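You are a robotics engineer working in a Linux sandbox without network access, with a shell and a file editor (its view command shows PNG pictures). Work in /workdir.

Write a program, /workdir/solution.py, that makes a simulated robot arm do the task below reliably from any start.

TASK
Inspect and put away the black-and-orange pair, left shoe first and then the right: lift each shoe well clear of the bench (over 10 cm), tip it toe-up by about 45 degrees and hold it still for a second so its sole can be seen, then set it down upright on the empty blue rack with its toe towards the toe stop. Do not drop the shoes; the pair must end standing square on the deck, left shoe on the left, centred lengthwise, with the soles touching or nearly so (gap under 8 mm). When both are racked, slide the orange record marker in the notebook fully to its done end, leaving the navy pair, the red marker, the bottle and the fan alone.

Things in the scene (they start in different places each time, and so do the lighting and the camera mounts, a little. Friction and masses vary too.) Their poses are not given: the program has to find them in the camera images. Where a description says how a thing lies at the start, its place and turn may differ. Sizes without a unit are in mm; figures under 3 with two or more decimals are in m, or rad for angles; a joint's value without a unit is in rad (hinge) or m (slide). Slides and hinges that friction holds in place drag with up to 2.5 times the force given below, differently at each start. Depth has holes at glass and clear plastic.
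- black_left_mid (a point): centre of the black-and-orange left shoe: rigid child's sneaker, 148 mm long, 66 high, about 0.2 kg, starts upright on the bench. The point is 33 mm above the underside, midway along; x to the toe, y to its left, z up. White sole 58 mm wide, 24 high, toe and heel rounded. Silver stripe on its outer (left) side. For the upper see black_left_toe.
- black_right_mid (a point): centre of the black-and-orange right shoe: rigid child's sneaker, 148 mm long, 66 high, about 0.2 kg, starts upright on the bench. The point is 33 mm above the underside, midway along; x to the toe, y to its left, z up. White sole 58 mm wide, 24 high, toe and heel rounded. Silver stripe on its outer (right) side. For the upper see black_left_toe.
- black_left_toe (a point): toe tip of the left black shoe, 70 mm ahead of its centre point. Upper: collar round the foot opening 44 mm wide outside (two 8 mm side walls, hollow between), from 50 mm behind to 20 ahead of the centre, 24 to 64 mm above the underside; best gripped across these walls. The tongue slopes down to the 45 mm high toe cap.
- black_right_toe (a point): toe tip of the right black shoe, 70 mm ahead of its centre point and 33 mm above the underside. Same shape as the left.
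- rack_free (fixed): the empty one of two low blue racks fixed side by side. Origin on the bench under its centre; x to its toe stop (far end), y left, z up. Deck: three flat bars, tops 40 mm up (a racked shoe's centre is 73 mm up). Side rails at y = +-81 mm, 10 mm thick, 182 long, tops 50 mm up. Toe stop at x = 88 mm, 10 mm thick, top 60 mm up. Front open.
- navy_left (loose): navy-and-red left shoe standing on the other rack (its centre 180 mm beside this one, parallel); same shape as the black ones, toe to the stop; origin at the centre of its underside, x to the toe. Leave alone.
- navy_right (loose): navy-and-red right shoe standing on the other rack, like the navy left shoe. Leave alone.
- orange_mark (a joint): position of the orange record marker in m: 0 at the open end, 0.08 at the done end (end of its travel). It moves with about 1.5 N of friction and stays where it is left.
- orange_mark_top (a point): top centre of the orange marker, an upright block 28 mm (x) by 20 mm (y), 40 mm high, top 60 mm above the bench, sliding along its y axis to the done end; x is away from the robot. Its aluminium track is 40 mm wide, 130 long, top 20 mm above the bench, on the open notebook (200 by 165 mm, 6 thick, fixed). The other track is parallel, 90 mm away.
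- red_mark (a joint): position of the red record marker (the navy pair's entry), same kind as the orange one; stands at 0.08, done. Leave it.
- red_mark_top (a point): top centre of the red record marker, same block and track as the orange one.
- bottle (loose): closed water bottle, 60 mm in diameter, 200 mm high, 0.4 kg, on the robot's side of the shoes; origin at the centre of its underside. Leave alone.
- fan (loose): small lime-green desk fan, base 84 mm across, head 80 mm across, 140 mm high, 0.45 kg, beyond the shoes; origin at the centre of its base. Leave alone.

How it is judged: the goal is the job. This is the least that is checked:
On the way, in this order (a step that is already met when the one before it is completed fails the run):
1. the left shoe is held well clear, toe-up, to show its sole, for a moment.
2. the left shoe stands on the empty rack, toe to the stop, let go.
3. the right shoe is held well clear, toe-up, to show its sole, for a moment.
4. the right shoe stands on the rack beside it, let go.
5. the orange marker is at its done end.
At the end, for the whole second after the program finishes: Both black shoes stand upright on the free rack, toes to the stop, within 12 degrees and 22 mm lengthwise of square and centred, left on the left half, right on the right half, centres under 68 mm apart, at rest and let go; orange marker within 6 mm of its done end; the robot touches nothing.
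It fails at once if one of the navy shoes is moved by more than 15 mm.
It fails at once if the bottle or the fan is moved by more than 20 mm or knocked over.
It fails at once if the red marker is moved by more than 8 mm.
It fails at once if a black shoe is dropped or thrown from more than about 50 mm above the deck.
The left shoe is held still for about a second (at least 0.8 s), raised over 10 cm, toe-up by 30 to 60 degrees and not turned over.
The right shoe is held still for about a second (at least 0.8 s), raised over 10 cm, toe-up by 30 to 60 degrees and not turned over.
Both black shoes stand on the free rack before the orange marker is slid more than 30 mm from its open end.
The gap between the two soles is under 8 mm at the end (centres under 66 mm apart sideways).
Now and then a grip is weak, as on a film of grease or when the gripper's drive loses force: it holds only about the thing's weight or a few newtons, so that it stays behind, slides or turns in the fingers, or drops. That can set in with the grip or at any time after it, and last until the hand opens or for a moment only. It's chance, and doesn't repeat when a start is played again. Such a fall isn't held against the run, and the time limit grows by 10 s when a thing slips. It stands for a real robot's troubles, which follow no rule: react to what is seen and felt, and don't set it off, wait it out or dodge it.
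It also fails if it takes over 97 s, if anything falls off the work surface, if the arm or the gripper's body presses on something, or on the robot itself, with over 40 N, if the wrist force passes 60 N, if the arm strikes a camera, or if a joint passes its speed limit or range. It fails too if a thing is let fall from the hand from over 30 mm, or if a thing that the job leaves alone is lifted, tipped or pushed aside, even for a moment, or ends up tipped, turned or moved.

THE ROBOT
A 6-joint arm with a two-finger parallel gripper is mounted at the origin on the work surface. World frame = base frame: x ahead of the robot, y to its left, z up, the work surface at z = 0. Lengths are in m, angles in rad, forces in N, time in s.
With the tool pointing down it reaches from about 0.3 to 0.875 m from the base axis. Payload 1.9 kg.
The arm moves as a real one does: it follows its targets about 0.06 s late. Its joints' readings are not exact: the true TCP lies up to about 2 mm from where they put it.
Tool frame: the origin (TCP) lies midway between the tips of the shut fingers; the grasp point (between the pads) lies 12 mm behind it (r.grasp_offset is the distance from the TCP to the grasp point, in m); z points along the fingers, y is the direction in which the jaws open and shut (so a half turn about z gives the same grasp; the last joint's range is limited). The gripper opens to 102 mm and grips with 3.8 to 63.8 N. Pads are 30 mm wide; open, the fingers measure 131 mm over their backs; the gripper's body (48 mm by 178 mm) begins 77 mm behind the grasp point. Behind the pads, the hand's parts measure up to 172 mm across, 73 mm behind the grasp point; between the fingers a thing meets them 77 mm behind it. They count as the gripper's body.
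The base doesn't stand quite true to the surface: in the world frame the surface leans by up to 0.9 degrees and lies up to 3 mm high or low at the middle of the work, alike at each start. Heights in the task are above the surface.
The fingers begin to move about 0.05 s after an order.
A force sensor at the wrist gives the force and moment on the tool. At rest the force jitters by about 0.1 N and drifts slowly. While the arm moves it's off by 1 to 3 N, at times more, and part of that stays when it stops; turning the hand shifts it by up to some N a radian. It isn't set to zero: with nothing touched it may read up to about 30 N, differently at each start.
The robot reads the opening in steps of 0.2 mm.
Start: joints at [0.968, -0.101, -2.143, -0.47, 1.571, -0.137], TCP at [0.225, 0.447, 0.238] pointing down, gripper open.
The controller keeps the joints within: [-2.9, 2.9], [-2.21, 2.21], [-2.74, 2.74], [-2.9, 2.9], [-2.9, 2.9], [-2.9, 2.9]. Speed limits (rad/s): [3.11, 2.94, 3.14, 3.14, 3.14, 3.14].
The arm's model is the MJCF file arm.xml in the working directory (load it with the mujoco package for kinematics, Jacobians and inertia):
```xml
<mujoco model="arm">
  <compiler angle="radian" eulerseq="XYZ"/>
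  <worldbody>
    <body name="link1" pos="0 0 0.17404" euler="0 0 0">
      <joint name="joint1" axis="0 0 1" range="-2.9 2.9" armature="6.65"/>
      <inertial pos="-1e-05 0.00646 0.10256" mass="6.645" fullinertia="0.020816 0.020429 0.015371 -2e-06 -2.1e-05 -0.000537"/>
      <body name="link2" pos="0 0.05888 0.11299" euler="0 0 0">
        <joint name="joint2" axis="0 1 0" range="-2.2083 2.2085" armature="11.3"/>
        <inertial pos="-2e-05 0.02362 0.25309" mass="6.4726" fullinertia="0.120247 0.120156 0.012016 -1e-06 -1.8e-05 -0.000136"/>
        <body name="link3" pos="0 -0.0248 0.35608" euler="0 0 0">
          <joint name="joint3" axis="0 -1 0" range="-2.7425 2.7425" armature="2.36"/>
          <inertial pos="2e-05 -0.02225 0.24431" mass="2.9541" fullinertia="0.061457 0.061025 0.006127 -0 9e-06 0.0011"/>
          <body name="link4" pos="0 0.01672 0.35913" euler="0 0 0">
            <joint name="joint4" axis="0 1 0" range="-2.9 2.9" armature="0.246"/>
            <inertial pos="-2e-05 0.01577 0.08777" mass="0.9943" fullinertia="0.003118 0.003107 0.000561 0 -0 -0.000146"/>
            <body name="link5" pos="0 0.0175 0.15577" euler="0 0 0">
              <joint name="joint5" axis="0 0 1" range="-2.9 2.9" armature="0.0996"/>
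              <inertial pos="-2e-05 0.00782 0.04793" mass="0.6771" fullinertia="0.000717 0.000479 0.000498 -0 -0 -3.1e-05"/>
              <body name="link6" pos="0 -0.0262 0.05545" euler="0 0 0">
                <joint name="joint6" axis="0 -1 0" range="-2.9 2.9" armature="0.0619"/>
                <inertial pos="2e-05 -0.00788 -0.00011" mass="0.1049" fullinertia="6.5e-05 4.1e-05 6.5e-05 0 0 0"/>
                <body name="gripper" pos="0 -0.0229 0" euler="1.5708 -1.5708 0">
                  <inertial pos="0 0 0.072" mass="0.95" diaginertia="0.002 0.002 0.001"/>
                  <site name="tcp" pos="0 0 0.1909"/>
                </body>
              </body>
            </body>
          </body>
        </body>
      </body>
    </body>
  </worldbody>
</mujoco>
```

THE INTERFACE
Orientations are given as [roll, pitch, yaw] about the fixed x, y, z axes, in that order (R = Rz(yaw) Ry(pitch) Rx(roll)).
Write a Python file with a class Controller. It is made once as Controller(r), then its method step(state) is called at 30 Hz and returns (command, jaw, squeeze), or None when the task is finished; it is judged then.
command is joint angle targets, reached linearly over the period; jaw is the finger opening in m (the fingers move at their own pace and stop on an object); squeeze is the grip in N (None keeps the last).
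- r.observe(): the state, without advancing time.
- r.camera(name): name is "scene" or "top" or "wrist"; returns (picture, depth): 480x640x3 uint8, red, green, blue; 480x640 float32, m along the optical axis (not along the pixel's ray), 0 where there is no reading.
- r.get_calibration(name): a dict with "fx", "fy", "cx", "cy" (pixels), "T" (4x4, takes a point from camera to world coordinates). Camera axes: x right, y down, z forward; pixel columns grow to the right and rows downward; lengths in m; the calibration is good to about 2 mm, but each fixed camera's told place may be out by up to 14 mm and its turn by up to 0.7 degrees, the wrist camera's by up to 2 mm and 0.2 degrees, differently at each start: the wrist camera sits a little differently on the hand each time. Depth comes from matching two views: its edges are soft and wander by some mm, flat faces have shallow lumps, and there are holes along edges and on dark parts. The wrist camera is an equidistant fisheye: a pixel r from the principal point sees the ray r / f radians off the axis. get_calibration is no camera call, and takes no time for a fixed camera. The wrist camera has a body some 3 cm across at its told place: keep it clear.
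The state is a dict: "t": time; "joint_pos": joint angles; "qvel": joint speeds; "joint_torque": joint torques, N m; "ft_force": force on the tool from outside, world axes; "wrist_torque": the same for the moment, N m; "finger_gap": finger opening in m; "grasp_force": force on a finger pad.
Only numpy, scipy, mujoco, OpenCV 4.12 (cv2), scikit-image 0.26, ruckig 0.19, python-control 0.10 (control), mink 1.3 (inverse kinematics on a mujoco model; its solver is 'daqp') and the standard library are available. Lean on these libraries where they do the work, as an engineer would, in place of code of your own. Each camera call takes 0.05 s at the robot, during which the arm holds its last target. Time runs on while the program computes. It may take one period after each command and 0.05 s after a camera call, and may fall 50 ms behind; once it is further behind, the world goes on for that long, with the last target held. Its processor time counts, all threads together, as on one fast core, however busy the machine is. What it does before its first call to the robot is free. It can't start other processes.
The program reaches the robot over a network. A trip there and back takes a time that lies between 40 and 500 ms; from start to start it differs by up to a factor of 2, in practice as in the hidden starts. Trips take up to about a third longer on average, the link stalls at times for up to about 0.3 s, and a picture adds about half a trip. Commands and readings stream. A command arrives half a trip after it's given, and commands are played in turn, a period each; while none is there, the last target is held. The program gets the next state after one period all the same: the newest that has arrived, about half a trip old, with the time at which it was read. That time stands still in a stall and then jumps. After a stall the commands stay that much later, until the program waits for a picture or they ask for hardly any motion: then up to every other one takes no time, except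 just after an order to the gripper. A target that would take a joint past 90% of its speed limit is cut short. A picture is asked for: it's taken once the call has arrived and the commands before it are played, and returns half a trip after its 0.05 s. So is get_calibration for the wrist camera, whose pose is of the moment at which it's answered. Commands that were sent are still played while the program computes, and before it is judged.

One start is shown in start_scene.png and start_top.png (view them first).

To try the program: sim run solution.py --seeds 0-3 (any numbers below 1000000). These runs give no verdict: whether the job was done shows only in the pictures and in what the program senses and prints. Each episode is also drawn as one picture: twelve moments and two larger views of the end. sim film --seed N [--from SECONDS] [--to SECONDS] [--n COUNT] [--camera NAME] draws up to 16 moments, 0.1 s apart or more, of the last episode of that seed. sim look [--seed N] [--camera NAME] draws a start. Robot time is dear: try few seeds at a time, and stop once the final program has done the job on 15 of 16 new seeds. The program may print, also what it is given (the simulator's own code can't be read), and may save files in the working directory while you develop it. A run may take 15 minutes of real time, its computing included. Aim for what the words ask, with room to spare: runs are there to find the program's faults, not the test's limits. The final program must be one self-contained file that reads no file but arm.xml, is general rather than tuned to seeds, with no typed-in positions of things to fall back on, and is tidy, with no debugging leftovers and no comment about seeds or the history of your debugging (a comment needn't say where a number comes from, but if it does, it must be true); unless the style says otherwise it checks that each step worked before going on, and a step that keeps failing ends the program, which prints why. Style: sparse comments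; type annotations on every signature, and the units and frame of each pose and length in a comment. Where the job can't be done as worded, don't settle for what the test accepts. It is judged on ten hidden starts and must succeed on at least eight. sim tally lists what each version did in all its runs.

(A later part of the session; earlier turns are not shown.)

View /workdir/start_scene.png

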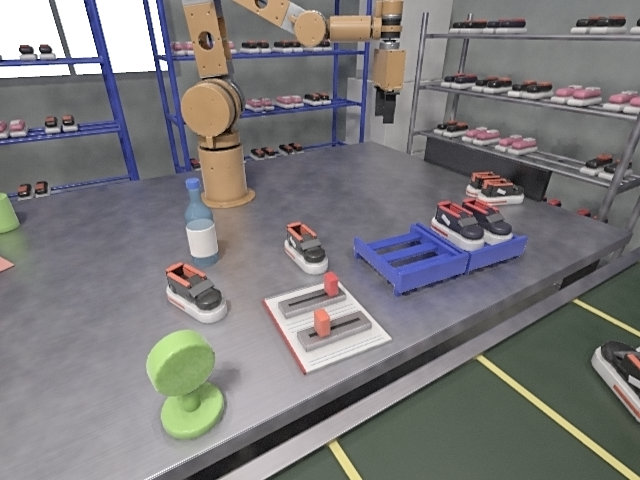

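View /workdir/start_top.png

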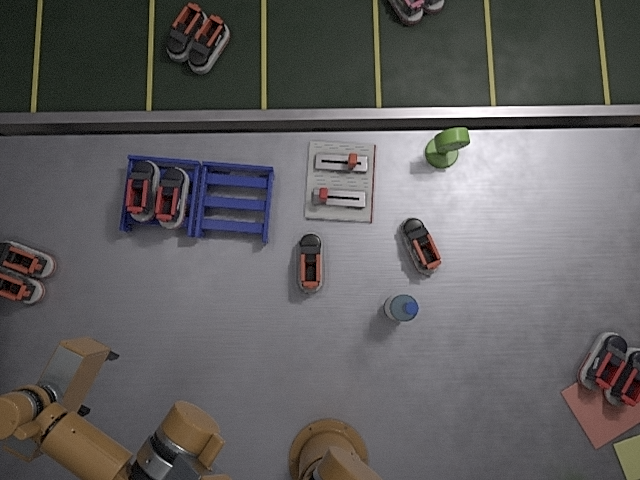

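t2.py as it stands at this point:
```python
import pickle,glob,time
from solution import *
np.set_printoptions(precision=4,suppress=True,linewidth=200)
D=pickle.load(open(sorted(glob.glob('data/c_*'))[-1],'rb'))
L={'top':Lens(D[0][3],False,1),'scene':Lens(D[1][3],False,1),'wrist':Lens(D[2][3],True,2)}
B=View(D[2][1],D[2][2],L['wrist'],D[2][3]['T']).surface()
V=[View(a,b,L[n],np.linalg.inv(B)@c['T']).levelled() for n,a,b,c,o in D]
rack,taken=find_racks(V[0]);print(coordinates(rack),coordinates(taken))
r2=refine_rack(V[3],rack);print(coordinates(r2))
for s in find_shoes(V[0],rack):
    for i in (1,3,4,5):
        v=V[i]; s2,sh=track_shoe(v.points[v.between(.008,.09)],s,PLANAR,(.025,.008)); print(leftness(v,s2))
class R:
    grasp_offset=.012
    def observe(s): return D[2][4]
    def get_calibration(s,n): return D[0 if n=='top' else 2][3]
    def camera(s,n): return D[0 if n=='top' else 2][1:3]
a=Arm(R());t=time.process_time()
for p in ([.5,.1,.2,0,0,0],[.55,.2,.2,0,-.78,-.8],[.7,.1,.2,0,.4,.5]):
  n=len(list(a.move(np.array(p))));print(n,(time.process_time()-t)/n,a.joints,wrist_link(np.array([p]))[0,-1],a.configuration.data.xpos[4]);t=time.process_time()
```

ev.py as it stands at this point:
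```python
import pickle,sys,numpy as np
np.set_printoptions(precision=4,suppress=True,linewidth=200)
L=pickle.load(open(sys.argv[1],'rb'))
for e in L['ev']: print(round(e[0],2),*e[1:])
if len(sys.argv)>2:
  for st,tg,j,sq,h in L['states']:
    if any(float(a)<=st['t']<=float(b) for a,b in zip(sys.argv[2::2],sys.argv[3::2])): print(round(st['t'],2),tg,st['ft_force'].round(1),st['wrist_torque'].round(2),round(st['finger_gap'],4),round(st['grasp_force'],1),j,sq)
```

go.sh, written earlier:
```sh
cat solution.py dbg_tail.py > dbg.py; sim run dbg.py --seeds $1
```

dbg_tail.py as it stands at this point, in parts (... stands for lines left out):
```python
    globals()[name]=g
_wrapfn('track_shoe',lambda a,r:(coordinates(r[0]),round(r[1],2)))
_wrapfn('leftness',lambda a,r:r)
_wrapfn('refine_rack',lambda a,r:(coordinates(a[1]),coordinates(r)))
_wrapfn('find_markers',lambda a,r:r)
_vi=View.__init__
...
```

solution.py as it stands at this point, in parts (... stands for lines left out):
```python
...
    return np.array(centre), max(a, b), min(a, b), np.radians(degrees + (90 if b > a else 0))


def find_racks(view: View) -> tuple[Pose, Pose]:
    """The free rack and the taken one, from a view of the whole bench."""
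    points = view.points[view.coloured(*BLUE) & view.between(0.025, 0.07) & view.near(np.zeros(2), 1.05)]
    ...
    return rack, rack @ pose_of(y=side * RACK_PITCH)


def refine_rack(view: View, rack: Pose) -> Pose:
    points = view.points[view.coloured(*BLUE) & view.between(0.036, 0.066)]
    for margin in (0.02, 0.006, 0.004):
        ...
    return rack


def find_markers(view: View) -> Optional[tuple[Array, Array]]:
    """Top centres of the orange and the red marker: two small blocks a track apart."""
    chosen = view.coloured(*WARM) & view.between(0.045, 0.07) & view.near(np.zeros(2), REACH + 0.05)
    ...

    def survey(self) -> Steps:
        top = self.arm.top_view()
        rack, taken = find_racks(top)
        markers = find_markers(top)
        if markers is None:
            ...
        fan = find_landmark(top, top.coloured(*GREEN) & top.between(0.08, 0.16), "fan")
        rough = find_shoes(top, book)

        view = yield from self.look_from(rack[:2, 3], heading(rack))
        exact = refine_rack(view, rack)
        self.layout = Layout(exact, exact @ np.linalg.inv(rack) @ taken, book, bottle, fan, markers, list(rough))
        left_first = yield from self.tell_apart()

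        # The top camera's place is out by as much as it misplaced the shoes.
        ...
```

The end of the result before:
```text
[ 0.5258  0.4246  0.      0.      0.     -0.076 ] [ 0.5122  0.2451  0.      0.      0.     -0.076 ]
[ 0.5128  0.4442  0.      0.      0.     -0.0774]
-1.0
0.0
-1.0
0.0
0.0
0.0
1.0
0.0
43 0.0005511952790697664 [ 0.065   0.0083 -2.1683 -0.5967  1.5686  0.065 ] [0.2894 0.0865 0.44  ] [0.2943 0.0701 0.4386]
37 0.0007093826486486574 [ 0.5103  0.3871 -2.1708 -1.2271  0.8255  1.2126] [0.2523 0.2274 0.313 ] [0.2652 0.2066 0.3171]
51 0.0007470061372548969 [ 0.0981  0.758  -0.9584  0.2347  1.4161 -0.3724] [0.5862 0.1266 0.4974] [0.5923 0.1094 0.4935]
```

```bash
cd /workdir; cat >> t2.py <<'E'
def bev(v,m,c=(.5,.3),S=1500):
    im=np.full((600,900,3),255,'u1'); P=v.points[m]; col=cv2.applyColorMap(np.clip(P[:,2]/.08*255,0,255).astype('u1')[None],cv2.COLORMAP_TURBO)[0]
    for p,k in zip(P,col): cv2.circle(im,(int(450-(p[1]-c[1])*S),int(300-(p[0]-c[0])*S)),2,k.tolist(),-1)
    return im
cv2.imwrite('m.png',np.hstack([bev(V[i],V[i].coloured(*BLUE)&V[i].between(.02,.07)) for i in (0,3)]))
E
python t2.py >/dev/null
```

View /workdir/m.png

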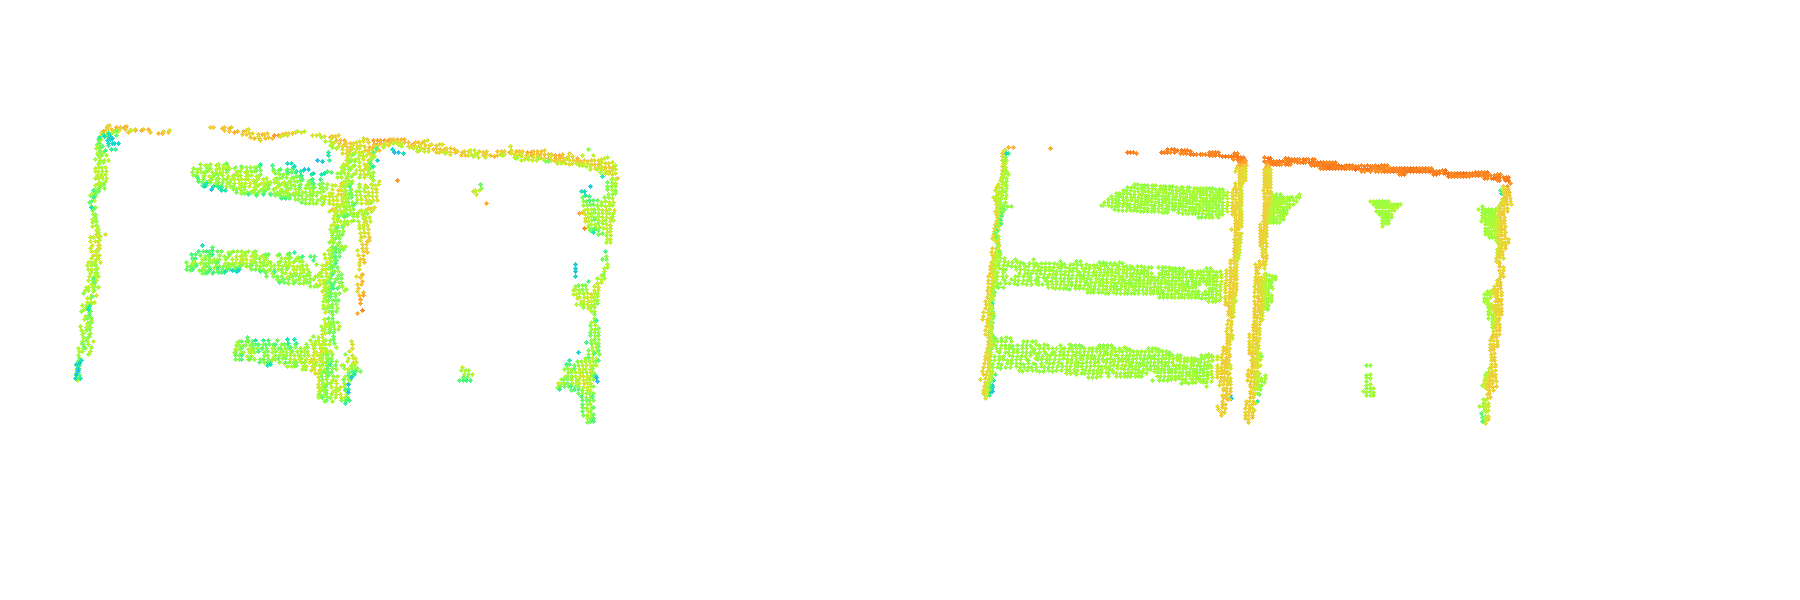

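```bash
cd /workdir; python - <<'E'
s=open('solution.py').read()
a=s.index('def find_racks');b=s.index('def find_markers')
s=s[:a]+'''def find_racks(view: View) -> Pose:
    """The frame midway between the racks, with a rack's axes, from a view of the whole bench."""
    points = view.points[view.coloured(*BLUE) & view.between(0.025, 0.07) & view.near(np.zeros(2), 1.05)]
    groups = clusters(points, 0.015)
    if not groups or len(groups[0]) < 300:
        raise Failure("the racks are not in view")
    middle = points[groups[0], :2].mean(axis=0)
    parts = [g for g in groups if len(g) > 30 and np.linalg.norm(points[g, :2].mean(axis=0) - middle) < 0.28]
    centre, length, _, along = outline(points[np.concatenate(parts)])
    if abs(length - 2 * RACK_PITCH) > 0.05:
        raise Failure("the racks do not look as described")
    pair = pose_of(*centre, yaw=along + np.pi / 2)
    local = to_frame(pair, view.points[view.between(0.03, 0.07)])
    local = local[np.abs(np.abs(local[:, 1]) - RACK_PITCH / 2) < 0.06]
    ends = [np.sum(np.abs(local[:, 0] - x) < 0.009) for x in (-0.09, 0.09)]  # the toe stops close one end
    return pair if ends[1] > ends[0] else pair @ pose_of(yaw=np.pi)


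def split_racks(view: View, pair: Pose) -> tuple[Pose, Pose]:
    """The free rack and the taken one."""
    racks = [pair @ pose_of(y=side * RACK_PITCH / 2) for side in (-1, 1)]
    free, taken = sorted(racks, key=lambda rack: np.sum(view.near(rack[:3, 3], 0.07) & view.between(0.07, 0.12)))
    return free, taken


def refine_racks(view: View, pair: Pose) -> Pose:
    def lines(p: Array) -> Array:
        return rack_lines(mirrored(p, 1) - (0, RACK_PITCH / 2, 0))

    free = split_racks(view, pair)[0]
    chosen = view.between(0.036, 0.066) & (view.coloured(*BLUE) | view.near(free[:3, 3], 0.11))
    points = view.points[chosen & view.near(pair[:3, 3], 0.24)]
    pair, _ = fit(lines, points, pair, PLANAR, (0.03, 0.012))
    if len(points) < 500 or np.mean(lines(to_frame(pair, points)) < 0.016) < 0.85:
        raise Failure("the racks do not look as described")
    return pair


'''+s[b:]
s=s.replace("rack, taken = find_racks(top)","pair = find_racks(top)")
s=s.replace('''        view = yield from self.look_from(rack[:2, 3], heading(rack))
        exact = refine_rack(view, rack)
        self.layout = Layout(exact, exact @ np.linalg.inv(rack) @ taken, book, bottle, fan, markers, list(rough))
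''','''        view = yield from self.look_from(split_racks(top, pair)[0][:2, 3], heading(pair))
        self.layout = Layout(*split_racks(view, refine_racks(view, pair)), book, bottle, fan, markers, list(rough))
''')
open('solution.py','w').write(s)
E
sed -i "s/'refine_rack'/'refine_racks'/" dbg_tail.py
sed -i 's/^rack,taken=.*/rack=find_racks(V[0]);print(coordinates(rack))/; s/refine_rack(/refine_racks(/' t2.py; python t2.py | head -2 && sh go.sh 2 && python ev.py $(ls -t data/r_* | head -1)
```

```text
[ 0.5216  0.3687  0.      0.      0.     -0.076 ]
[ 0.5074  0.3694  0.      0.      0.     -0.0734]
seed 2: ran (58.72 s, 0.28 s of it while the program computed)
  peaks (forces smoothed over 0.04 s; joint_speed as a share of its limit): {'wrist_N': 14.08, 'joint_speed': 0.66}
  printed:
     34.5 s  the left shoe is racked
     55.4 s  the right shoe is racked
     57.3 s  stopped: the two markers are not in view
    data/r_6372408.pkl
seed 2 drawn, picture: /workdir/pics/film_2_2.png
1 run
0.21 find_markers (array([ 0.6025, -0.0396,  0.06  ]), array([0.6911, 0.0243, 0.06  ]))
2.24 refine_racks (array([ 0.5214,  0.3695,  0.    ,  0.    ,  0.    , -0.0809]), array([ 0.5071,  0.3714,  0.    ,  0.    ,  0.    , -0.08  ]))
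2.24 > tell_apart 
4.41 track_shoe (array([ 0.528 , -0.171 ,  0.    ,  0.    ,  0.    , -0.1693]), 0.97)
4.41 leftness 0.0
4.41 track_shoe (array([0.4589, 0.0707, 0.    , 0.    , 0.    , 0.7441]), 0.99)
4.41 leftness -1.0
6.02 track_shoe (array([ 0.5286, -0.1692,  0.    ,  0.    ,  0.    , -0.1576]), 0.99)
6.02 leftness 1.0
6.02 track_shoe (array([0.459 , 0.0729, 0.    , 0.    , 0.    , 0.7454]), 0.98)
6.02 leftness -1.0
6.02 < tell_apart (True, array([ 0.4907,  0.029 ,  0.25  ,  0.    ,  0.    , -0.2568]))
6.02 > locate 
7.69 track_shoe (array([ 0.5276, -0.1664,  0.0004,  0.0023,  0.0047, -0.1206]), 0.97)
7.69 < berth err [ 0.0634 -0.6552 -0.0396  0.0023  0.0047 -0.0406]
7.69 > pick 
11.12 track_shoe (array([-0.0048,  0.0013, -0.034 , -0.0012,  0.0199,  0.0306]), 0.99)
11.12 > show 
14.28 track_shoe (array([-0.0044,  0.0012, -0.0342,  0.0026,  0.0144,  0.0301]), 0.99)
16.95 track_shoe (array([-0.0049,  0.0008, -0.034 ,  0.0009,  0.0198,  0.0419]), 0.99)
18.12 > rack_up 
22.22 track_shoe (array([-0.0041,  0.0007, -0.0343, -0.0049,  0.0151,  0.0226]), 1.0)
22.22 > set_down 
23.28 > creep 
23.68 < creep (True, array([ 0.5203,  0.4908,  0.0784, -0.    , -0.0151, -0.08  ]))
24.88 > locate 
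26.37 track_shoe (array([ 0.5179,  0.4922,  0.0404, -0.0109,  0.0088, -0.1423]), 0.99)
26.37 < berth err [ 0.0011  0.0005  0.0004 -0.0109  0.0088 -0.0623]
26.37 > pick 
29.4 track_shoe (array([ 0.0075,  0.0013, -0.0353,  0.0085,  0.0024,  0.0659]), 0.99)
29.4 > rack_up 
30.2 track_shoe (array([ 0.0078,  0.0018, -0.0353,  0.0096,  0.0057,  0.0859]), 0.99)
30.2 > set_down 
31.27 > creep 
31.87 < creep (True, array([ 0.5086,  0.4906,  0.0768, -0.    , -0.0057, -0.08  ]))
33.07 > locate 
34.5 track_shoe (array([ 0.5169,  0.4904,  0.0404, -0.0112,  0.0097, -0.0945]), 0.97)
34.5 < berth err [ 0.0003 -0.0014  0.0004 -0.0112  0.0097 -0.0145]
34.5 > locate 
36.48 track_shoe (array([ 0.458 ,  0.0716,  0.0003, -0.0046,  0.0007,  0.7272]), 0.97)
36.48 < berth err [-0.0191 -0.361  -0.0397 -0.0046  0.0007  0.8217]
36.48 > pick 
41.25 track_shoe (array([ 0.0067,  0.0013, -0.0349,  0.0096,  0.0114,  0.0305]), 1.0)
41.25 > show 
45.35 track_shoe (array([ 0.0066,  0.0016, -0.0347,  0.0102,  0.0116,  0.0246]), 1.0)
48.02 track_shoe (array([ 0.0066,  0.0016, -0.0349,  0.0079,  0.0104,  0.0321]), 1.0)
49.18 > rack_up 
51.05 track_shoe (array([ 0.0067,  0.0016, -0.0349,  0.0076,  0.0097,  0.0341]), 0.99)
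51.05 > set_down 
52.12 > creep 
52.75 < creep (True, array([ 0.5039,  0.4282,  0.0762,  0.    , -0.0097, -0.0945]))
53.95 > locate 
55.38 track_shoe (array([ 0.5115,  0.4285,  0.0405, -0.0107,  0.0046, -0.1348]), 0.97)
55.38 < berth err [ 0.0004 -0.0006  0.0005 -0.0107  0.0046 -0.0404]
55.38 > read_markers 
57.28 find_markers None
```

View /workdir/pics/film_2_2.png

```bash
cd /workdir; cat > mv.py <<'E'
import pickle,sys,numpy as np,cv2
L=pickle.load(open(sys.argv[1],'rb'));V=L['views']
print([(i,round(v[0],1)) for i,v in enumerate(V)])
I=[V[int(i)][1][...,::-1] for i in sys.argv[2:]]
while len(I)%3: I.append(I[0]*0)
cv2.imwrite('m.png',np.vstack([np.hstack(I[k:k+3]) for k in range(0,len(I),3)]))
E
f=data/r_6372408.pkl; python mv.py $f 5 7 10 11 13 -3 -2 -1; python ev.py $f 9.2 10.2 23 24.6 52 53.3 | grep -v '^[0-9.]* [<>a-z]'
```

View /workdir/m.png

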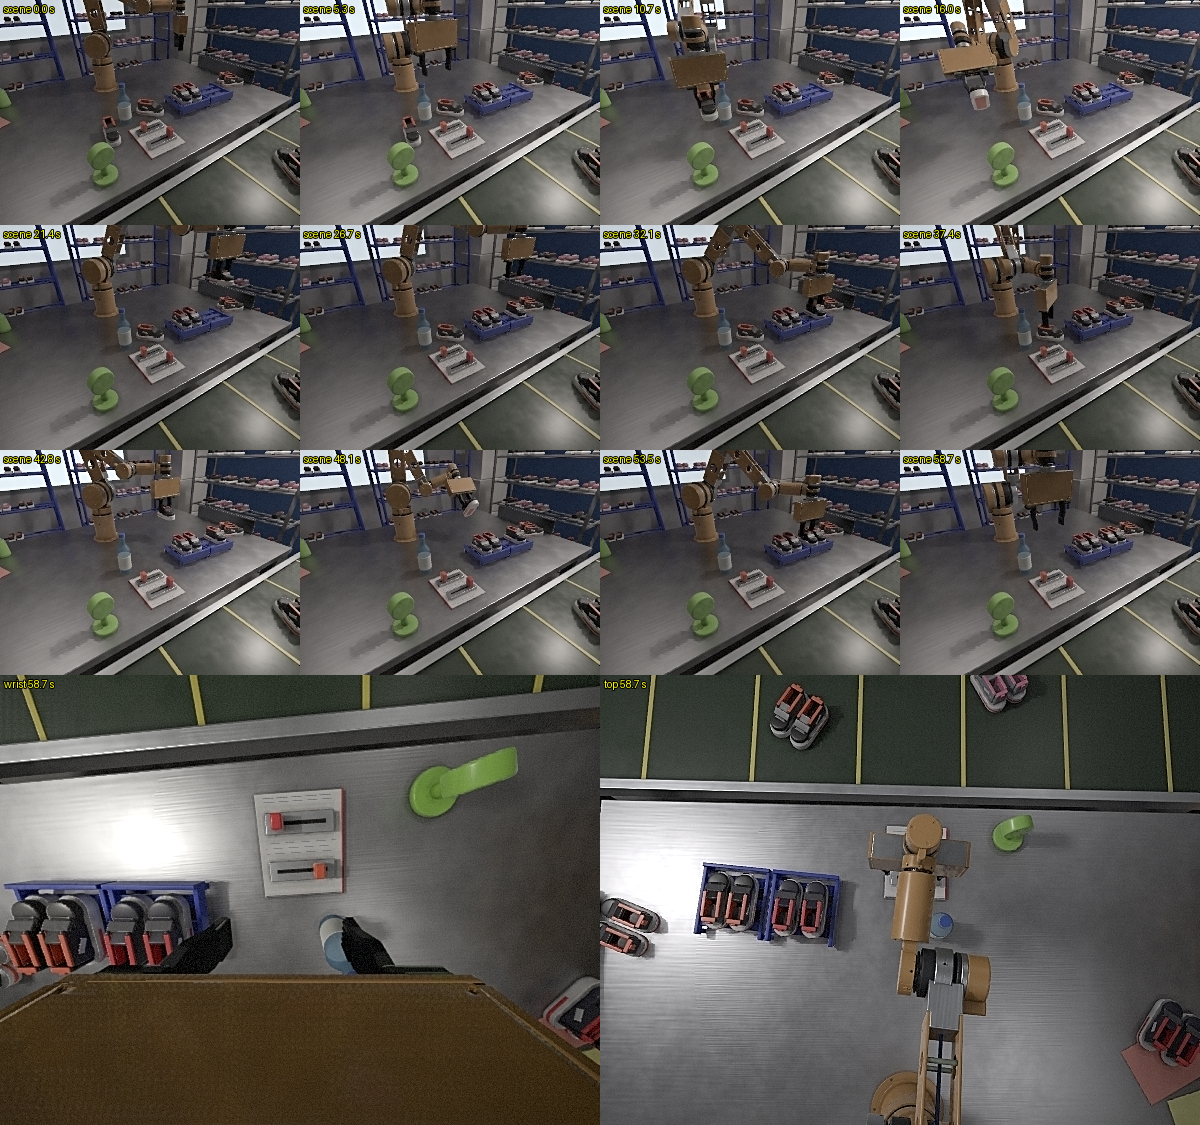

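```text
[(0, 0), (1, 0.2), (2, 2.2), (3, 4.4), (4, 6.0), (5, 7.7), (6, 11.1), (7, 14.3), (8, 16.9), (9, 22.2), (10, 26.4), (11, 29.4), (12, 30.2), (13, 34.5), (14, 36.5), (15, 41.2), (16, 45.4), (17, 48.0), (18, 51.0), (19, 55.4), (20, 57.3)]
9.21 [ 0.5298 -0.1667  0.0359  0.0023  0.0047 -0.1206] [-1.6 -3.1 -8.7] [ 0.15 -0.05 -0.01] 0.0751 0.0 0.075 35.0
9.24 [ 0.5298 -0.1667  0.0359  0.0023  0.0047 -0.1206] [-1.4 -2.8 -8.2] [ 0.14 -0.06 -0.01] 0.0751 0.0 0.0 35.0
9.28 [ 0.5298 -0.1667  0.0359  0.0023  0.0047 -0.1206] [-1.4 -3.2 -8.3] [ 0.14 -0.05 -0.01] 0.0751 0.0 0.0 35.0
9.31 [ 0.5298 -0.1667  0.0359  0.0023  0.0047 -0.1206] [-1.4 -3.  -7.8] [ 0.13 -0.06 -0.02] 0.0751 0.0 0.0 35.0
9.34 [ 0.5298 -0.1667  0.0359  0.0023  0.0047 -0.1206] [-1.4 -2.7 -7.5] [ 0.14 -0.05 -0.01] 0.0751 0.0 0.0 35.0
9.38 [ 0.5298 -0.1667  0.0359  0.0023  0.0047 -0.1206] [-1.6 -2.9 -7.6] [ 0.14 -0.06 -0.02] 0.0747 0.0 0.0 35.0
9.41 [ 0.5298 -0.1667  0.0359  0.0023  0.0047 -0.1206] [-1.7 -2.7 -7.7] [ 0.13 -0.05 -0.02] 0.0701 0.0 0.0 35.0
9.44 [ 0.5298 -0.1667  0.0359  0.0023  0.0047 -0.1206] [-1.6 -2.9 -7.7] [ 0.14 -0.05 -0.03] 0.0629 0.0 0.0 35.0
9.47 [ 0.5298 -0.1667  0.0359  0.0023  0.0047 -0.1206] [-1.5 -2.9 -7.8] [ 0.14 -0.06 -0.02] 0.0542 0.0 0.0 35.0
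9.51 [ 0.5298 -0.1667  0.0359  0.0023  0.0047 -0.1206] [-2.  -3.8 -7.9] [ 0.08 -0.03 -0.02] 0.0448 0.0 0.0 35.0
9.54 [ 0.5298 -0.1667  0.0359  0.0023  0.0047 -0.1206] [-1.7 -3.6 -7.4] [ 0.07 -0.04 -0.02] 0.0439 35.0 0.0 35.0
9.57 [ 0.5298 -0.1667  0.0359  0.0023  0.0047 -0.1206] [-1.9 -3.2 -6.9] [ 0.05 -0.02 -0.01] 0.0439 35.0 0.0 35.0
9.61 [ 0.5298 -0.1667  0.0359  0.0023  0.0047 -0.1206] [-1.9 -3.1 -6.9] [ 0.03 -0.03 -0.01] 0.0439 35.0 0.0 35.0
9.64 [ 0.5298 -0.1667  0.0359  0.0023  0.0047 -0.1206] [-1.8 -3.2 -6.8] [ 0.03 -0.03 -0.01] 0.0439 35.0 0.0 35.0
9.68 [ 0.5298 -0.1667  0.0359  0.0023  0.0047 -0.1206] [-1.4 -3.2 -6.7] [-0.   -0.14 -0.01] 0.0439 35.0 0.0 35.0
9.71 [ 0.5298 -0.1667  0.036   0.0023  0.0047 -0.1206] [-1.2 -3.3 -6.7] [-0.01 -0.15  0.  ] 0.0439 35.0 0.0 35.0
9.74 [ 0.5298 -0.1667  0.0363  0.0023  0.0047 -0.1206] [-1.2 -3.3 -6.6] [-0.02 -0.16 -0.01] 0.0439 35.0 0.0 35.0
9.78 [ 0.5298 -0.1667  0.0369  0.0023  0.0047 -0.1206] [-1.3 -3.3 -6.6] [-0.01 -0.15  0.  ] 0.0439 35.0 0.0 35.0
9.81 [ 0.5298 -0.1667  0.0379  0.0023  0.0047 -0.1206] [-1.3 -3.2 -6.7] [-0.01 -0.14 -0.  ] 0.0439 35.0 0.0 35.0
9.84 [ 0.5298 -0.1667  0.0393  0.0023  0.0047 -0.1206] [-1.3 -3.4 -6.5] [-0.01 -0.15  0.01] 0.0439 35.0 0.0 35.0
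9.88 [ 0.5298 -0.1667  0.0413  0.0023  0.0047 -0.1206] [-1.2 -3.3 -5.8] [-0.02 -0.18  0.01] 0.0439 35.0 0.0 35.0
9.91 [ 0.5298 -0.1667  0.0438  0.0023  0.0047 -0.1206] [-1.2 -3.6 -7.4] [ 0.02 -0.17 -0.  ] 0.0439 35.0 0.0 35.0
9.94 [ 0.5298 -0.1667  0.047   0.0023  0.0047 -0.1206] [-1.4 -3.7 -8.4] [ 0.03 -0.23 -0.01] 0.0439 35.0 0.0 35.0
9.97 [ 0.5298 -0.1667  0.0509  0.0023  0.0047 -0.1206] [-1.4 -3.6 -9.5] [ 0.13 -0.08 -0.01] 0.0439 35.0 0.0 35.0
10.01 [ 0.5298 -0.1667  0.0556  0.0023  0.0047 -0.1206] [-2.4 -2.4 -9.8] [ 0.14 -0.04 -0.03] 0.0439 35.0 0.0 35.0
10.04 [ 0.5298 -0.1667  0.061   0.0023  0.0047 -0.1206] [ -1.9  -2.3 -10.1] [ 0.13 -0.03 -0.01] 0.0439 35.0 0.0 35.0
10.07 [ 0.5298 -0.1667  0.0672  0.0023  0.0047 -0.1206] [ -1.8  -3.4 -10.4] [ 0.15 -0.05 -0.02] 0.0439 35.0 0.0 35.0
10.11 [ 0.5298 -0.1667  0.0741  0.0023  0.0047 -0.1206] [ -1.3  -3.8 -10.8] [ 0.14 -0.08 -0.02] 0.0439 35.0 0.0 35.0
10.14 [ 0.5298 -0.1667  0.0815  0.0023  0.0047 -0.1206] [ -1.5  -2.9 -11.1] [ 0.13 -0.08 -0.02] 0.0439 35.0 0.0 35.0
10.18 [ 0.5298 -0.1667  0.0894  0.0023  0.0047 -0.1206] [ -1.5  -3.3 -10.3] [ 0.12 -0.09 -0.01] 0.0439 35.0 0.0 35.0
23.02 [ 0.5203  0.4908  0.0813 -0.     -0.0151 -0.08  ] [-2.2 -3.  -9.3] [ 0.14 -0.03 -0.02] 0.0439 14.0 0.0 14.0
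23.05 [ 0.5203  0.4908  0.0801 -0.     -0.0151 -0.08  ] [ -2.3  -3.  -10.7] [ 0.15 -0.04 -0.02] 0.0439 14.0 0.0 14.0
23.08 [ 0.5203  0.4908  0.0793 -0.     -0.0151 -0.08  ] [ -1.7  -2.6 -10.2] [ 0.15 -0.03 -0.02] 0.0439 14.0 0.0 14.0
23.12 [ 0.5203  0.4908  0.0788 -0.     -0.0151 -0.08  ] [-2.  -3.5 -9.4] [ 0.14 -0.04 -0.01] 0.0439 14.0 0.0 14.0
23.15 [ 0.5203  0.4908  0.0785 -0.     -0.0151 -0.08  ] [-1.9 -3.3 -8.8] [ 0.14 -0.03 -0.02] 0.0439 14.0 0.0 14.0
23.18 [ 0.5203  0.4908  0.0784 -0.     -0.0151 -0.08  ] [-0.5 -3.4 -6.5] [ 0.08  0.11 -0.01] 0.0439 14.0 0.0 14.0
23.22 [ 0.5203  0.4908  0.0784 -0.     -0.0151 -0.08  ] [-0.4 -2.9 -5.9] [0.09 0.07 0.  ] 0.0439 14.0 0.0 14.0
23.25 [ 0.5203  0.4908  0.0784 -0.     -0.0151 -0.08  ] [-2.6 -3.9  0.7] [-0.31  0.4   0.  ] 0.0439 14.0 0.0 14.0
23.28 [ 0.5203  0.4908  0.0784 -0.     -0.0151 -0.08  ] [-3.3 -3.9  1. ] [-0.42  0.47 -0.02] 0.0439 14.0 0.0 14.0
23.32 [ 0.5203  0.4908  0.0784 -0.     -0.0151 -0.08  ] [-2.5 -3.7 -2.5] [-0.28  0.34 -0.02] 0.0439 14.0 0.0 14.0
23.35 [ 0.5203  0.4908  0.0784 -0.     -0.0151 -0.08  ] [-2.5 -3.6 -2.4] [-0.25  0.34 -0.02] 0.0439 14.0 0.0 14.0
23.38 [ 0.5203  0.4908  0.0784 -0.     -0.0151 -0.08  ] [-2.5 -3.6 -2.4] [-0.24  0.34 -0.02] 0.0439 14.0 0.0 14.0
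23.42 [ 0.5203  0.4908  0.078  -0.     -0.0151 -0.08  ] [-2.6 -3.6 -2.4] [-0.24  0.35 -0.02] 0.0439 14.0 0.0 14.0
23.45 [ 0.5203  0.4908  0.0776 -0.     -0.0151 -0.08  ] [-2.5 -3.6 -2.4] [-0.26  0.35 -0.02] 0.0439 14.0 0.0 14.0
23.48 [ 0.5203  0.4908  0.0772 -0.     -0.0151 -0.08  ] [-2.6 -3.6 -2.4] [-0.25  0.35 -0.02] 0.0439 14.0 0.0 14.0
23.52 [ 0.5203  0.4908  0.0768 -0.     -0.0151 -0.08  ] [-2.5 -3.6 -2.4] [-0.25  0.34 -0.01] 0.0439 14.0 0.0 14.0
23.55 [ 0.5203  0.4908  0.0764 -0.     -0.0151 -0.08  ] [-2.5 -3.7 -3.3] [-0.22  0.34 -0.01] 0.0439 14.0 0.0 14.0
23.58 [ 0.5203  0.4908  0.076  -0.     -0.0151 -0.08  ] [-2.5 -3.7 -3.2] [-0.2   0.39 -0.02] 0.0439 14.0 0.0 14.0
23.62 [ 0.5203  0.4908  0.0759 -0.     -0.0151 -0.08  ] [-2.9 -3.8 -0.1] [-0.34  0.47 -0.02] 0.0439 14.0 0.0 14.0
23.65 [ 0.5203  0.4908  0.0784 -0.     -0.0151 -0.08  ] [-3.3 -4.   2.7] [-0.5   0.56 -0.05] 0.0439 14.0 0.0 14.0
23.68 [ 0.5203  0.4908  0.0784 -0.     -0.0151 -0.08  ] [-3.8 -4.4  5.1] [-0.62  0.6  -0.04] 0.0439 14.0 0.052 14.0
23.72 [ 0.5203  0.4908  0.0784 -0.     -0.0151 -0.08  ] [-3.9 -4.3  6.3] [-0.59  0.57 -0.04] 0.0439 14.0 0.052 14.0
23.75 [ 0.5203  0.4908  0.0784 -0.     -0.0151 -0.08  ] [-3.4 -3.7  6.9] [-0.49  0.52 -0.02] 0.0439 14.0 0.052 14.0
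23.78 [ 0.5203  0.4908  0.0784 -0.     -0.0151 -0.08  ] [ 0.3 -1.7  0.3] [ 0.18 -0.27  0.  ] 0.0439 14.0 0.052 14.0
23.82 [ 0.5203  0.4908  0.0784 -0.     -0.0151 -0.08  ] [-1.6 -2.9 -6.8] [ 0.16 -0.03 -0.02] 0.0443 0.0 0.052 14.0
23.85 [ 0.5203  0.4908  0.0784 -0.     -0.0151 -0.08  ] [-1.3 -3.5 -7.2] [ 0.12 -0.02 -0.02] 0.0479 0.0 0.052 14.0
23.88 [ 0.5203  0.4908  0.0784 -0.     -0.0151 -0.08  ] [-1.4 -2.8 -7.5] [ 0.13 -0.03 -0.02] 0.05 0.0 0.052 14.0
23.92 [ 0.5203  0.4908  0.0784 -0.     -0.0151 -0.08  ] [-1.9 -3.2 -7.5] [ 0.13 -0.02 -0.03] 0.0509 0.0 0.052 14.0
23.95 [ 0.5203  0.4908  0.0784 -0.     -0.0151 -0.08  ] [-1.7 -3.1 -7.6] [ 0.12 -0.03 -0.01] 0.0515 0.0 0.052 14.0
23.98 [ 0.5203  0.4908  0.0784 -0.     -0.0151 -0.08  ] [-1.8 -2.9 -7.7] [ 0.13 -0.02 -0.02] 0.0517 0.0 0.052 14.0
24.02 [ 0.5203  0.4908  0.0785 -0.     -0.0151 -0.08  ] [-1.5 -2.9 -7.7] [ 0.13 -0.03 -0.02] 0.0519 0.0 0.052 14.0
24.05 [ 0.5203  0.4908  0.0789 -0.     -0.0151 -0.08  ] [-1.5 -2.8 -7.7] [ 0.13 -0.03 -0.01] 0.0519 0.0 0.052 14.0
24.08 [ 0.5203  0.4908  0.0796 -0.     -0.0151 -0.08  ] [-1.5 -2.7 -7.6] [ 0.13 -0.03 -0.01] 0.0521 0.0 0.052 14.0
24.12 [ 0.5203  0.4908  0.0808 -0.     -0.0151 -0.08  ] [-1.3 -2.6 -7.6] [ 0.14 -0.02 -0.01] 0.0521 0.0 0.052 14.0
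24.15 [ 0.5203  0.4908  0.0825 -0.     -0.0151 -0.08  ] [-1.4 -2.6 -7.6] [ 0.14 -0.02 -0.01] 0.0521 0.0 0.052 14.0
24.18 [ 0.5203  0.4908  0.0848 -0.     -0.0151 -0.08  ] [-1.1 -2.5 -7.4] [ 0.13 -0.03 -0.01] 0.0521 0.0 0.052 14.0
24.22 [ 0.5203  0.4908  0.0876 -0.     -0.0151 -0.08  ] [-1.2 -2.7 -7.4] [ 0.13 -0.04 -0.  ] 0.0521 0.0 0.052 14.0
24.24 [ 0.5203  0.4908  0.091  -0.     -0.0151 -0.08  ] [-1.4 -2.8 -7.7] [ 0.13 -0.03 -0.01] 0.0521 0.0 0.052 14.0
24.24 [ 0.5203  0.4908  0.0949 -0.     -0.0151 -0.08  ] [-1.4 -2.8 -7.7] [ 0.13 -0.03 -0.01] 0.0521 0.0 0.052 14.0
24.32 [ 0.5203  0.4908  0.0994 -0.     -0.0151 -0.08  ] [-1.9 -3.6 -8.9] [ 0.13 -0.02 -0.02] 0.0521 0.0 0.052 14.0
24.35 [ 0.5203  0.4908  0.1046 -0.     -0.0151 -0.08  ] [-2.5 -3.6 -7.8] [ 0.12 -0.01 -0.02] 0.0521 0.0 0.052 14.0
24.38 [ 0.5203  0.4908  0.1106 -0.     -0.0151 -0.08  ] [-2.  -2.9 -7.7] [ 0.15 -0.04 -0.01] 0.0521 0.0 0.052 14.0
24.42 [ 0.5203  0.4908  0.1174 -0.     -0.0151 -0.08  ] [-2.1 -3.1 -8.4] [ 0.15 -0.05 -0.02] 0.0521 0.0 0.052 14.0
24.45 [ 0.5203  0.4908  0.125  -0.     -0.0151 -0.08  ] [-1.9 -3.1 -9.1] [ 0.15 -0.03 -0.02] 0.0521 0.0 0.052 14.0
24.48 [ 0.5203  0.4908  0.1331 -0.     -0.0151 -0.08  ] [-1.6 -3.1 -7.7] [ 0.14 -0.03 -0.03] 0.0521 0.0 0.052 14.0
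24.52 [ 0.5203  0.4908  0.1414 -0.     -0.0151 -0.08  ] [-2.1 -3.8 -8.6] [ 0.14 -0.03 -0.01] 0.0521 0.0 0.052 14.0
24.55 [ 0.5203  0.4908  0.1494 -0.     -0.0151 -0.08  ] [-1.  -4.  -7.7] [ 0.15 -0.02 -0.02] 0.0521 0.0 0.052 14.0
24.58 [ 0.5203  0.4908  0.1566 -0.     -0.0151 -0.08  ] [-1.5 -3.8 -9.5] [ 0.14 -0.03 -0.01] 0.0521 0.0 0.052 14.0
52.02 [ 0.5039  0.4282  0.0789  0.     -0.0097 -0.0945] [-1.1 -2.5 -9.8] [ 0.14 -0.02 -0.02] 0.0439 14.0 0.0 14.0
52.05 [ 0.5039  0.4282  0.0789  0.     -0.0097 -0.0945] [ -1.3  -3.  -10.2] [ 0.13 -0.02 -0.02] 0.0439 14.0 0.0 14.0
52.08 [ 0.5039  0.4282  0.0789  0.     -0.0097 -0.0945] [-0.9 -3.2 -9.8] [ 0.13 -0.   -0.02] 0.0439 14.0 0.0 14.0
52.12 [ 0.5039  0.4282  0.0789  0.     -0.0097 -0.0945] [ -0.9  -3.  -10.2] [ 0.14 -0.01 -0.01] 0.0439 14.0 0.0 14.0
52.15 [ 0.5039  0.4282  0.0789  0.     -0.0097 -0.0945] [ -1.2  -2.7 -10.2] [ 0.13 -0.01 -0.01] 0.0439 14.0 0.0 14.0
52.18 [ 0.5039  0.4282  0.0789  0.     -0.0097 -0.0945] [-1.2 -2.3 -9.5] [ 0.14 -0.01 -0.02] 0.0439 14.0 0.0 14.0
52.22 [ 0.5039  0.4282  0.0789  0.     -0.0097 -0.0945] [-1.4 -2.5 -9.9] [ 0.13 -0.01 -0.02] 0.0439 14.0 0.0 14.0
52.25 [ 0.5039  0.4282  0.0785  0.     -0.0097 -0.0945] [-1.4 -2.6 -9.8] [ 0.13 -0.01 -0.01] 0.0439 14.0 0.0 14.0
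52.28 [ 0.5039  0.4282  0.0781  0.     -0.0097 -0.0945] [ -1.4  -2.6 -10. ] [ 0.13 -0.01 -0.02] 0.0439 14.0 0.0 14.0
52.32 [ 0.5039  0.4282  0.0777  0.     -0.0097 -0.0945] [ -1.5  -2.7 -10. ] [ 0.13 -0.01 -0.02] 0.0439 14.0 0.0 14.0
52.35 [ 0.5039  0.4282  0.0773  0.     -0.0097 -0.0945] [ -1.5  -2.6 -10. ] [ 0.13 -0.01 -0.02] 0.0439 14.0 0.0 14.0
52.38 [ 0.5039  0.4282  0.0769  0.     -0.0097 -0.0945] [ -1.7  -2.6 -10.2] [ 0.14  0.   -0.  ] 0.0439 14.0 0.0 14.0
52.42 [ 0.5039  0.4282  0.0765  0.     -0.0097 -0.0945] [ -1.8  -2.8 -10.1] [ 0.14 -0.01 -0.01] 0.0439 14.0 0.0 14.0
52.45 [ 0.5039  0.4282  0.0766  0.     -0.0097 -0.0945] [ -1.4  -2.6 -10.2] [ 0.14 -0.03 -0.02] 0.0439 14.0 0.0 14.0
52.48 [ 0.5039  0.4282  0.0764  0.     -0.0097 -0.0945] [-1.8 -2.6 -9.9] [ 0.14 -0.03 -0.02] 0.0439 14.0 0.0 14.0
52.52 [ 0.5039  0.4282  0.076   0.     -0.0097 -0.0945] [-1.5 -2.7 -9.6] [ 0.14 -0.02 -0.02] 0.0439 14.0 0.0 14.0
52.55 [ 0.5039  0.4282  0.0756  0.     -0.0097 -0.0945] [-1.6 -2.6 -9.9] [ 0.15 -0.03 -0.  ] 0.0439 14.0 0.0 14.0
52.58 [ 0.5039  0.4282  0.0752  0.     -0.0097 -0.0945] [-2.1 -2.5 -9.9] [ 0.14 -0.02 -0.02] 0.0439 14.0 0.0 14.0
52.62 [ 0.5039  0.4282  0.0748  0.     -0.0097 -0.0945] [-2.  -2.9 -9.9] [ 0.13 -0.   -0.01] 0.0439 14.0 0.0 14.0
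52.65 [ 0.5039  0.4282  0.0744  0.     -0.0097 -0.0945] [-2.1 -3.6 -7.7] [-0.06  0.14  0.02] 0.0439 14.0 0.0 14.0
52.68 [ 0.5039  0.4282  0.074   0.     -0.0097 -0.0945] [-2.5 -3.  -6.8] [-0.    0.23 -0.01] 0.0439 14.0 0.0 14.0
52.72 [ 0.5039  0.4282  0.0762  0.     -0.0097 -0.0945] [-2.2 -3.6 -6.1] [-0.08  0.18  0.01] 0.0439 14.0 0.0 14.0
52.75 [ 0.5039  0.4282  0.0762  0.     -0.0097 -0.0945] [-3.8 -4.2 -1.3] [-0.39  0.45 -0.04] 0.0439 14.0 0.052 14.0
52.78 [ 0.5039  0.4282  0.0762  0.     -0.0097 -0.0945] [-4.2 -4.   1.3] [-0.44  0.55 -0.05] 0.0439 14.0 0.052 14.0
52.82 [ 0.5039  0.4282  0.0762  0.     -0.0097 -0.0945] [-3.9 -4.2  3.4] [-0.46  0.56 -0.05] 0.0439 14.0 0.052 14.0
52.85 [ 0.5039  0.4282  0.0762  0.     -0.0097 -0.0945] [-1.  -2.6 -3.2] [ 0.09 -0.13 -0.02] 0.0439 14.0 0.052 14.0
52.88 [ 0.5039  0.4282  0.0762  0.     -0.0097 -0.0945] [-2.1 -3.  -8.1] [ 0.14 -0.03 -0.02] 0.0443 0.0 0.052 14.0
52.92 [ 0.5039  0.4282  0.0762  0.     -0.0097 -0.0945] [-1.6 -3.  -7.9] [ 0.15 -0.02 -0.01] 0.0479 0.0 0.052 14.0
52.95 [ 0.5039  0.4282  0.0762  0.     -0.0097 -0.0945] [-1.7 -3.1 -7.9] [ 0.14 -0.04 -0.02] 0.05 0.0 0.052 14.0
52.98 [ 0.5039  0.4282  0.0762  0.     -0.0097 -0.0945] [-1.4 -3.  -7.9] [ 0.14 -0.03 -0.02] 0.0509 0.0 0.052 14.0
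53.02 [ 0.5039  0.4282  0.0762  0.     -0.0097 -0.0945] [-1.3 -3.  -8.1] [ 0.15 -0.04 -0.02] 0.0515 0.0 0.052 14.0
53.05 [ 0.5039  0.4282  0.0762  0.     -0.0097 -0.0945] [-1.6 -3.1 -8.2] [ 0.14 -0.04 -0.02] 0.0517 0.0 0.052 14.0
53.08 [ 0.5039  0.4282  0.0764  0.     -0.0097 -0.0945] [-1.5 -2.9 -8.1] [ 0.15 -0.04 -0.01] 0.0519 0.0 0.052 14.0
53.12 [ 0.5039  0.4282  0.0767  0.     -0.0097 -0.0945] [-1.5 -2.9 -7.8] [ 0.13 -0.04 -0.02] 0.0519 0.0 0.052 14.0
53.15 [ 0.5039  0.4282  0.0774  0.     -0.0097 -0.0945] [-1.8 -2.7 -8. ] [ 0.14 -0.05 -0.02] 0.0521 0.0 0.052 14.0
53.18 [ 0.5039  0.4282  0.0786  0.     -0.0097 -0.0945] [-1.8 -2.7 -7.8] [ 0.14 -0.04 -0.02] 0.0521 0.0 0.052 14.0
53.22 [ 0.5039  0.4282  0.0803  0.     -0.0097 -0.0945] [-1.8 -2.7 -7.9] [ 0.14 -0.04 -0.01] 0.0521 0.0 0.052 14.0
53.25 [ 0.5039  0.4282  0.0826  0.     -0.0097 -0.0945] [-1.6 -2.8 -8.1] [ 0.14 -0.04 -0.01] 0.0521 0.0 0.052 14.0
53.28 [ 0.5039  0.4282  0.0854  0.     -0.0097 -0.0945] [-2.1 -2.9 -8.3] [ 0.15 -0.04 -0.02] 0.0521 0.0 0.052 14.0
```

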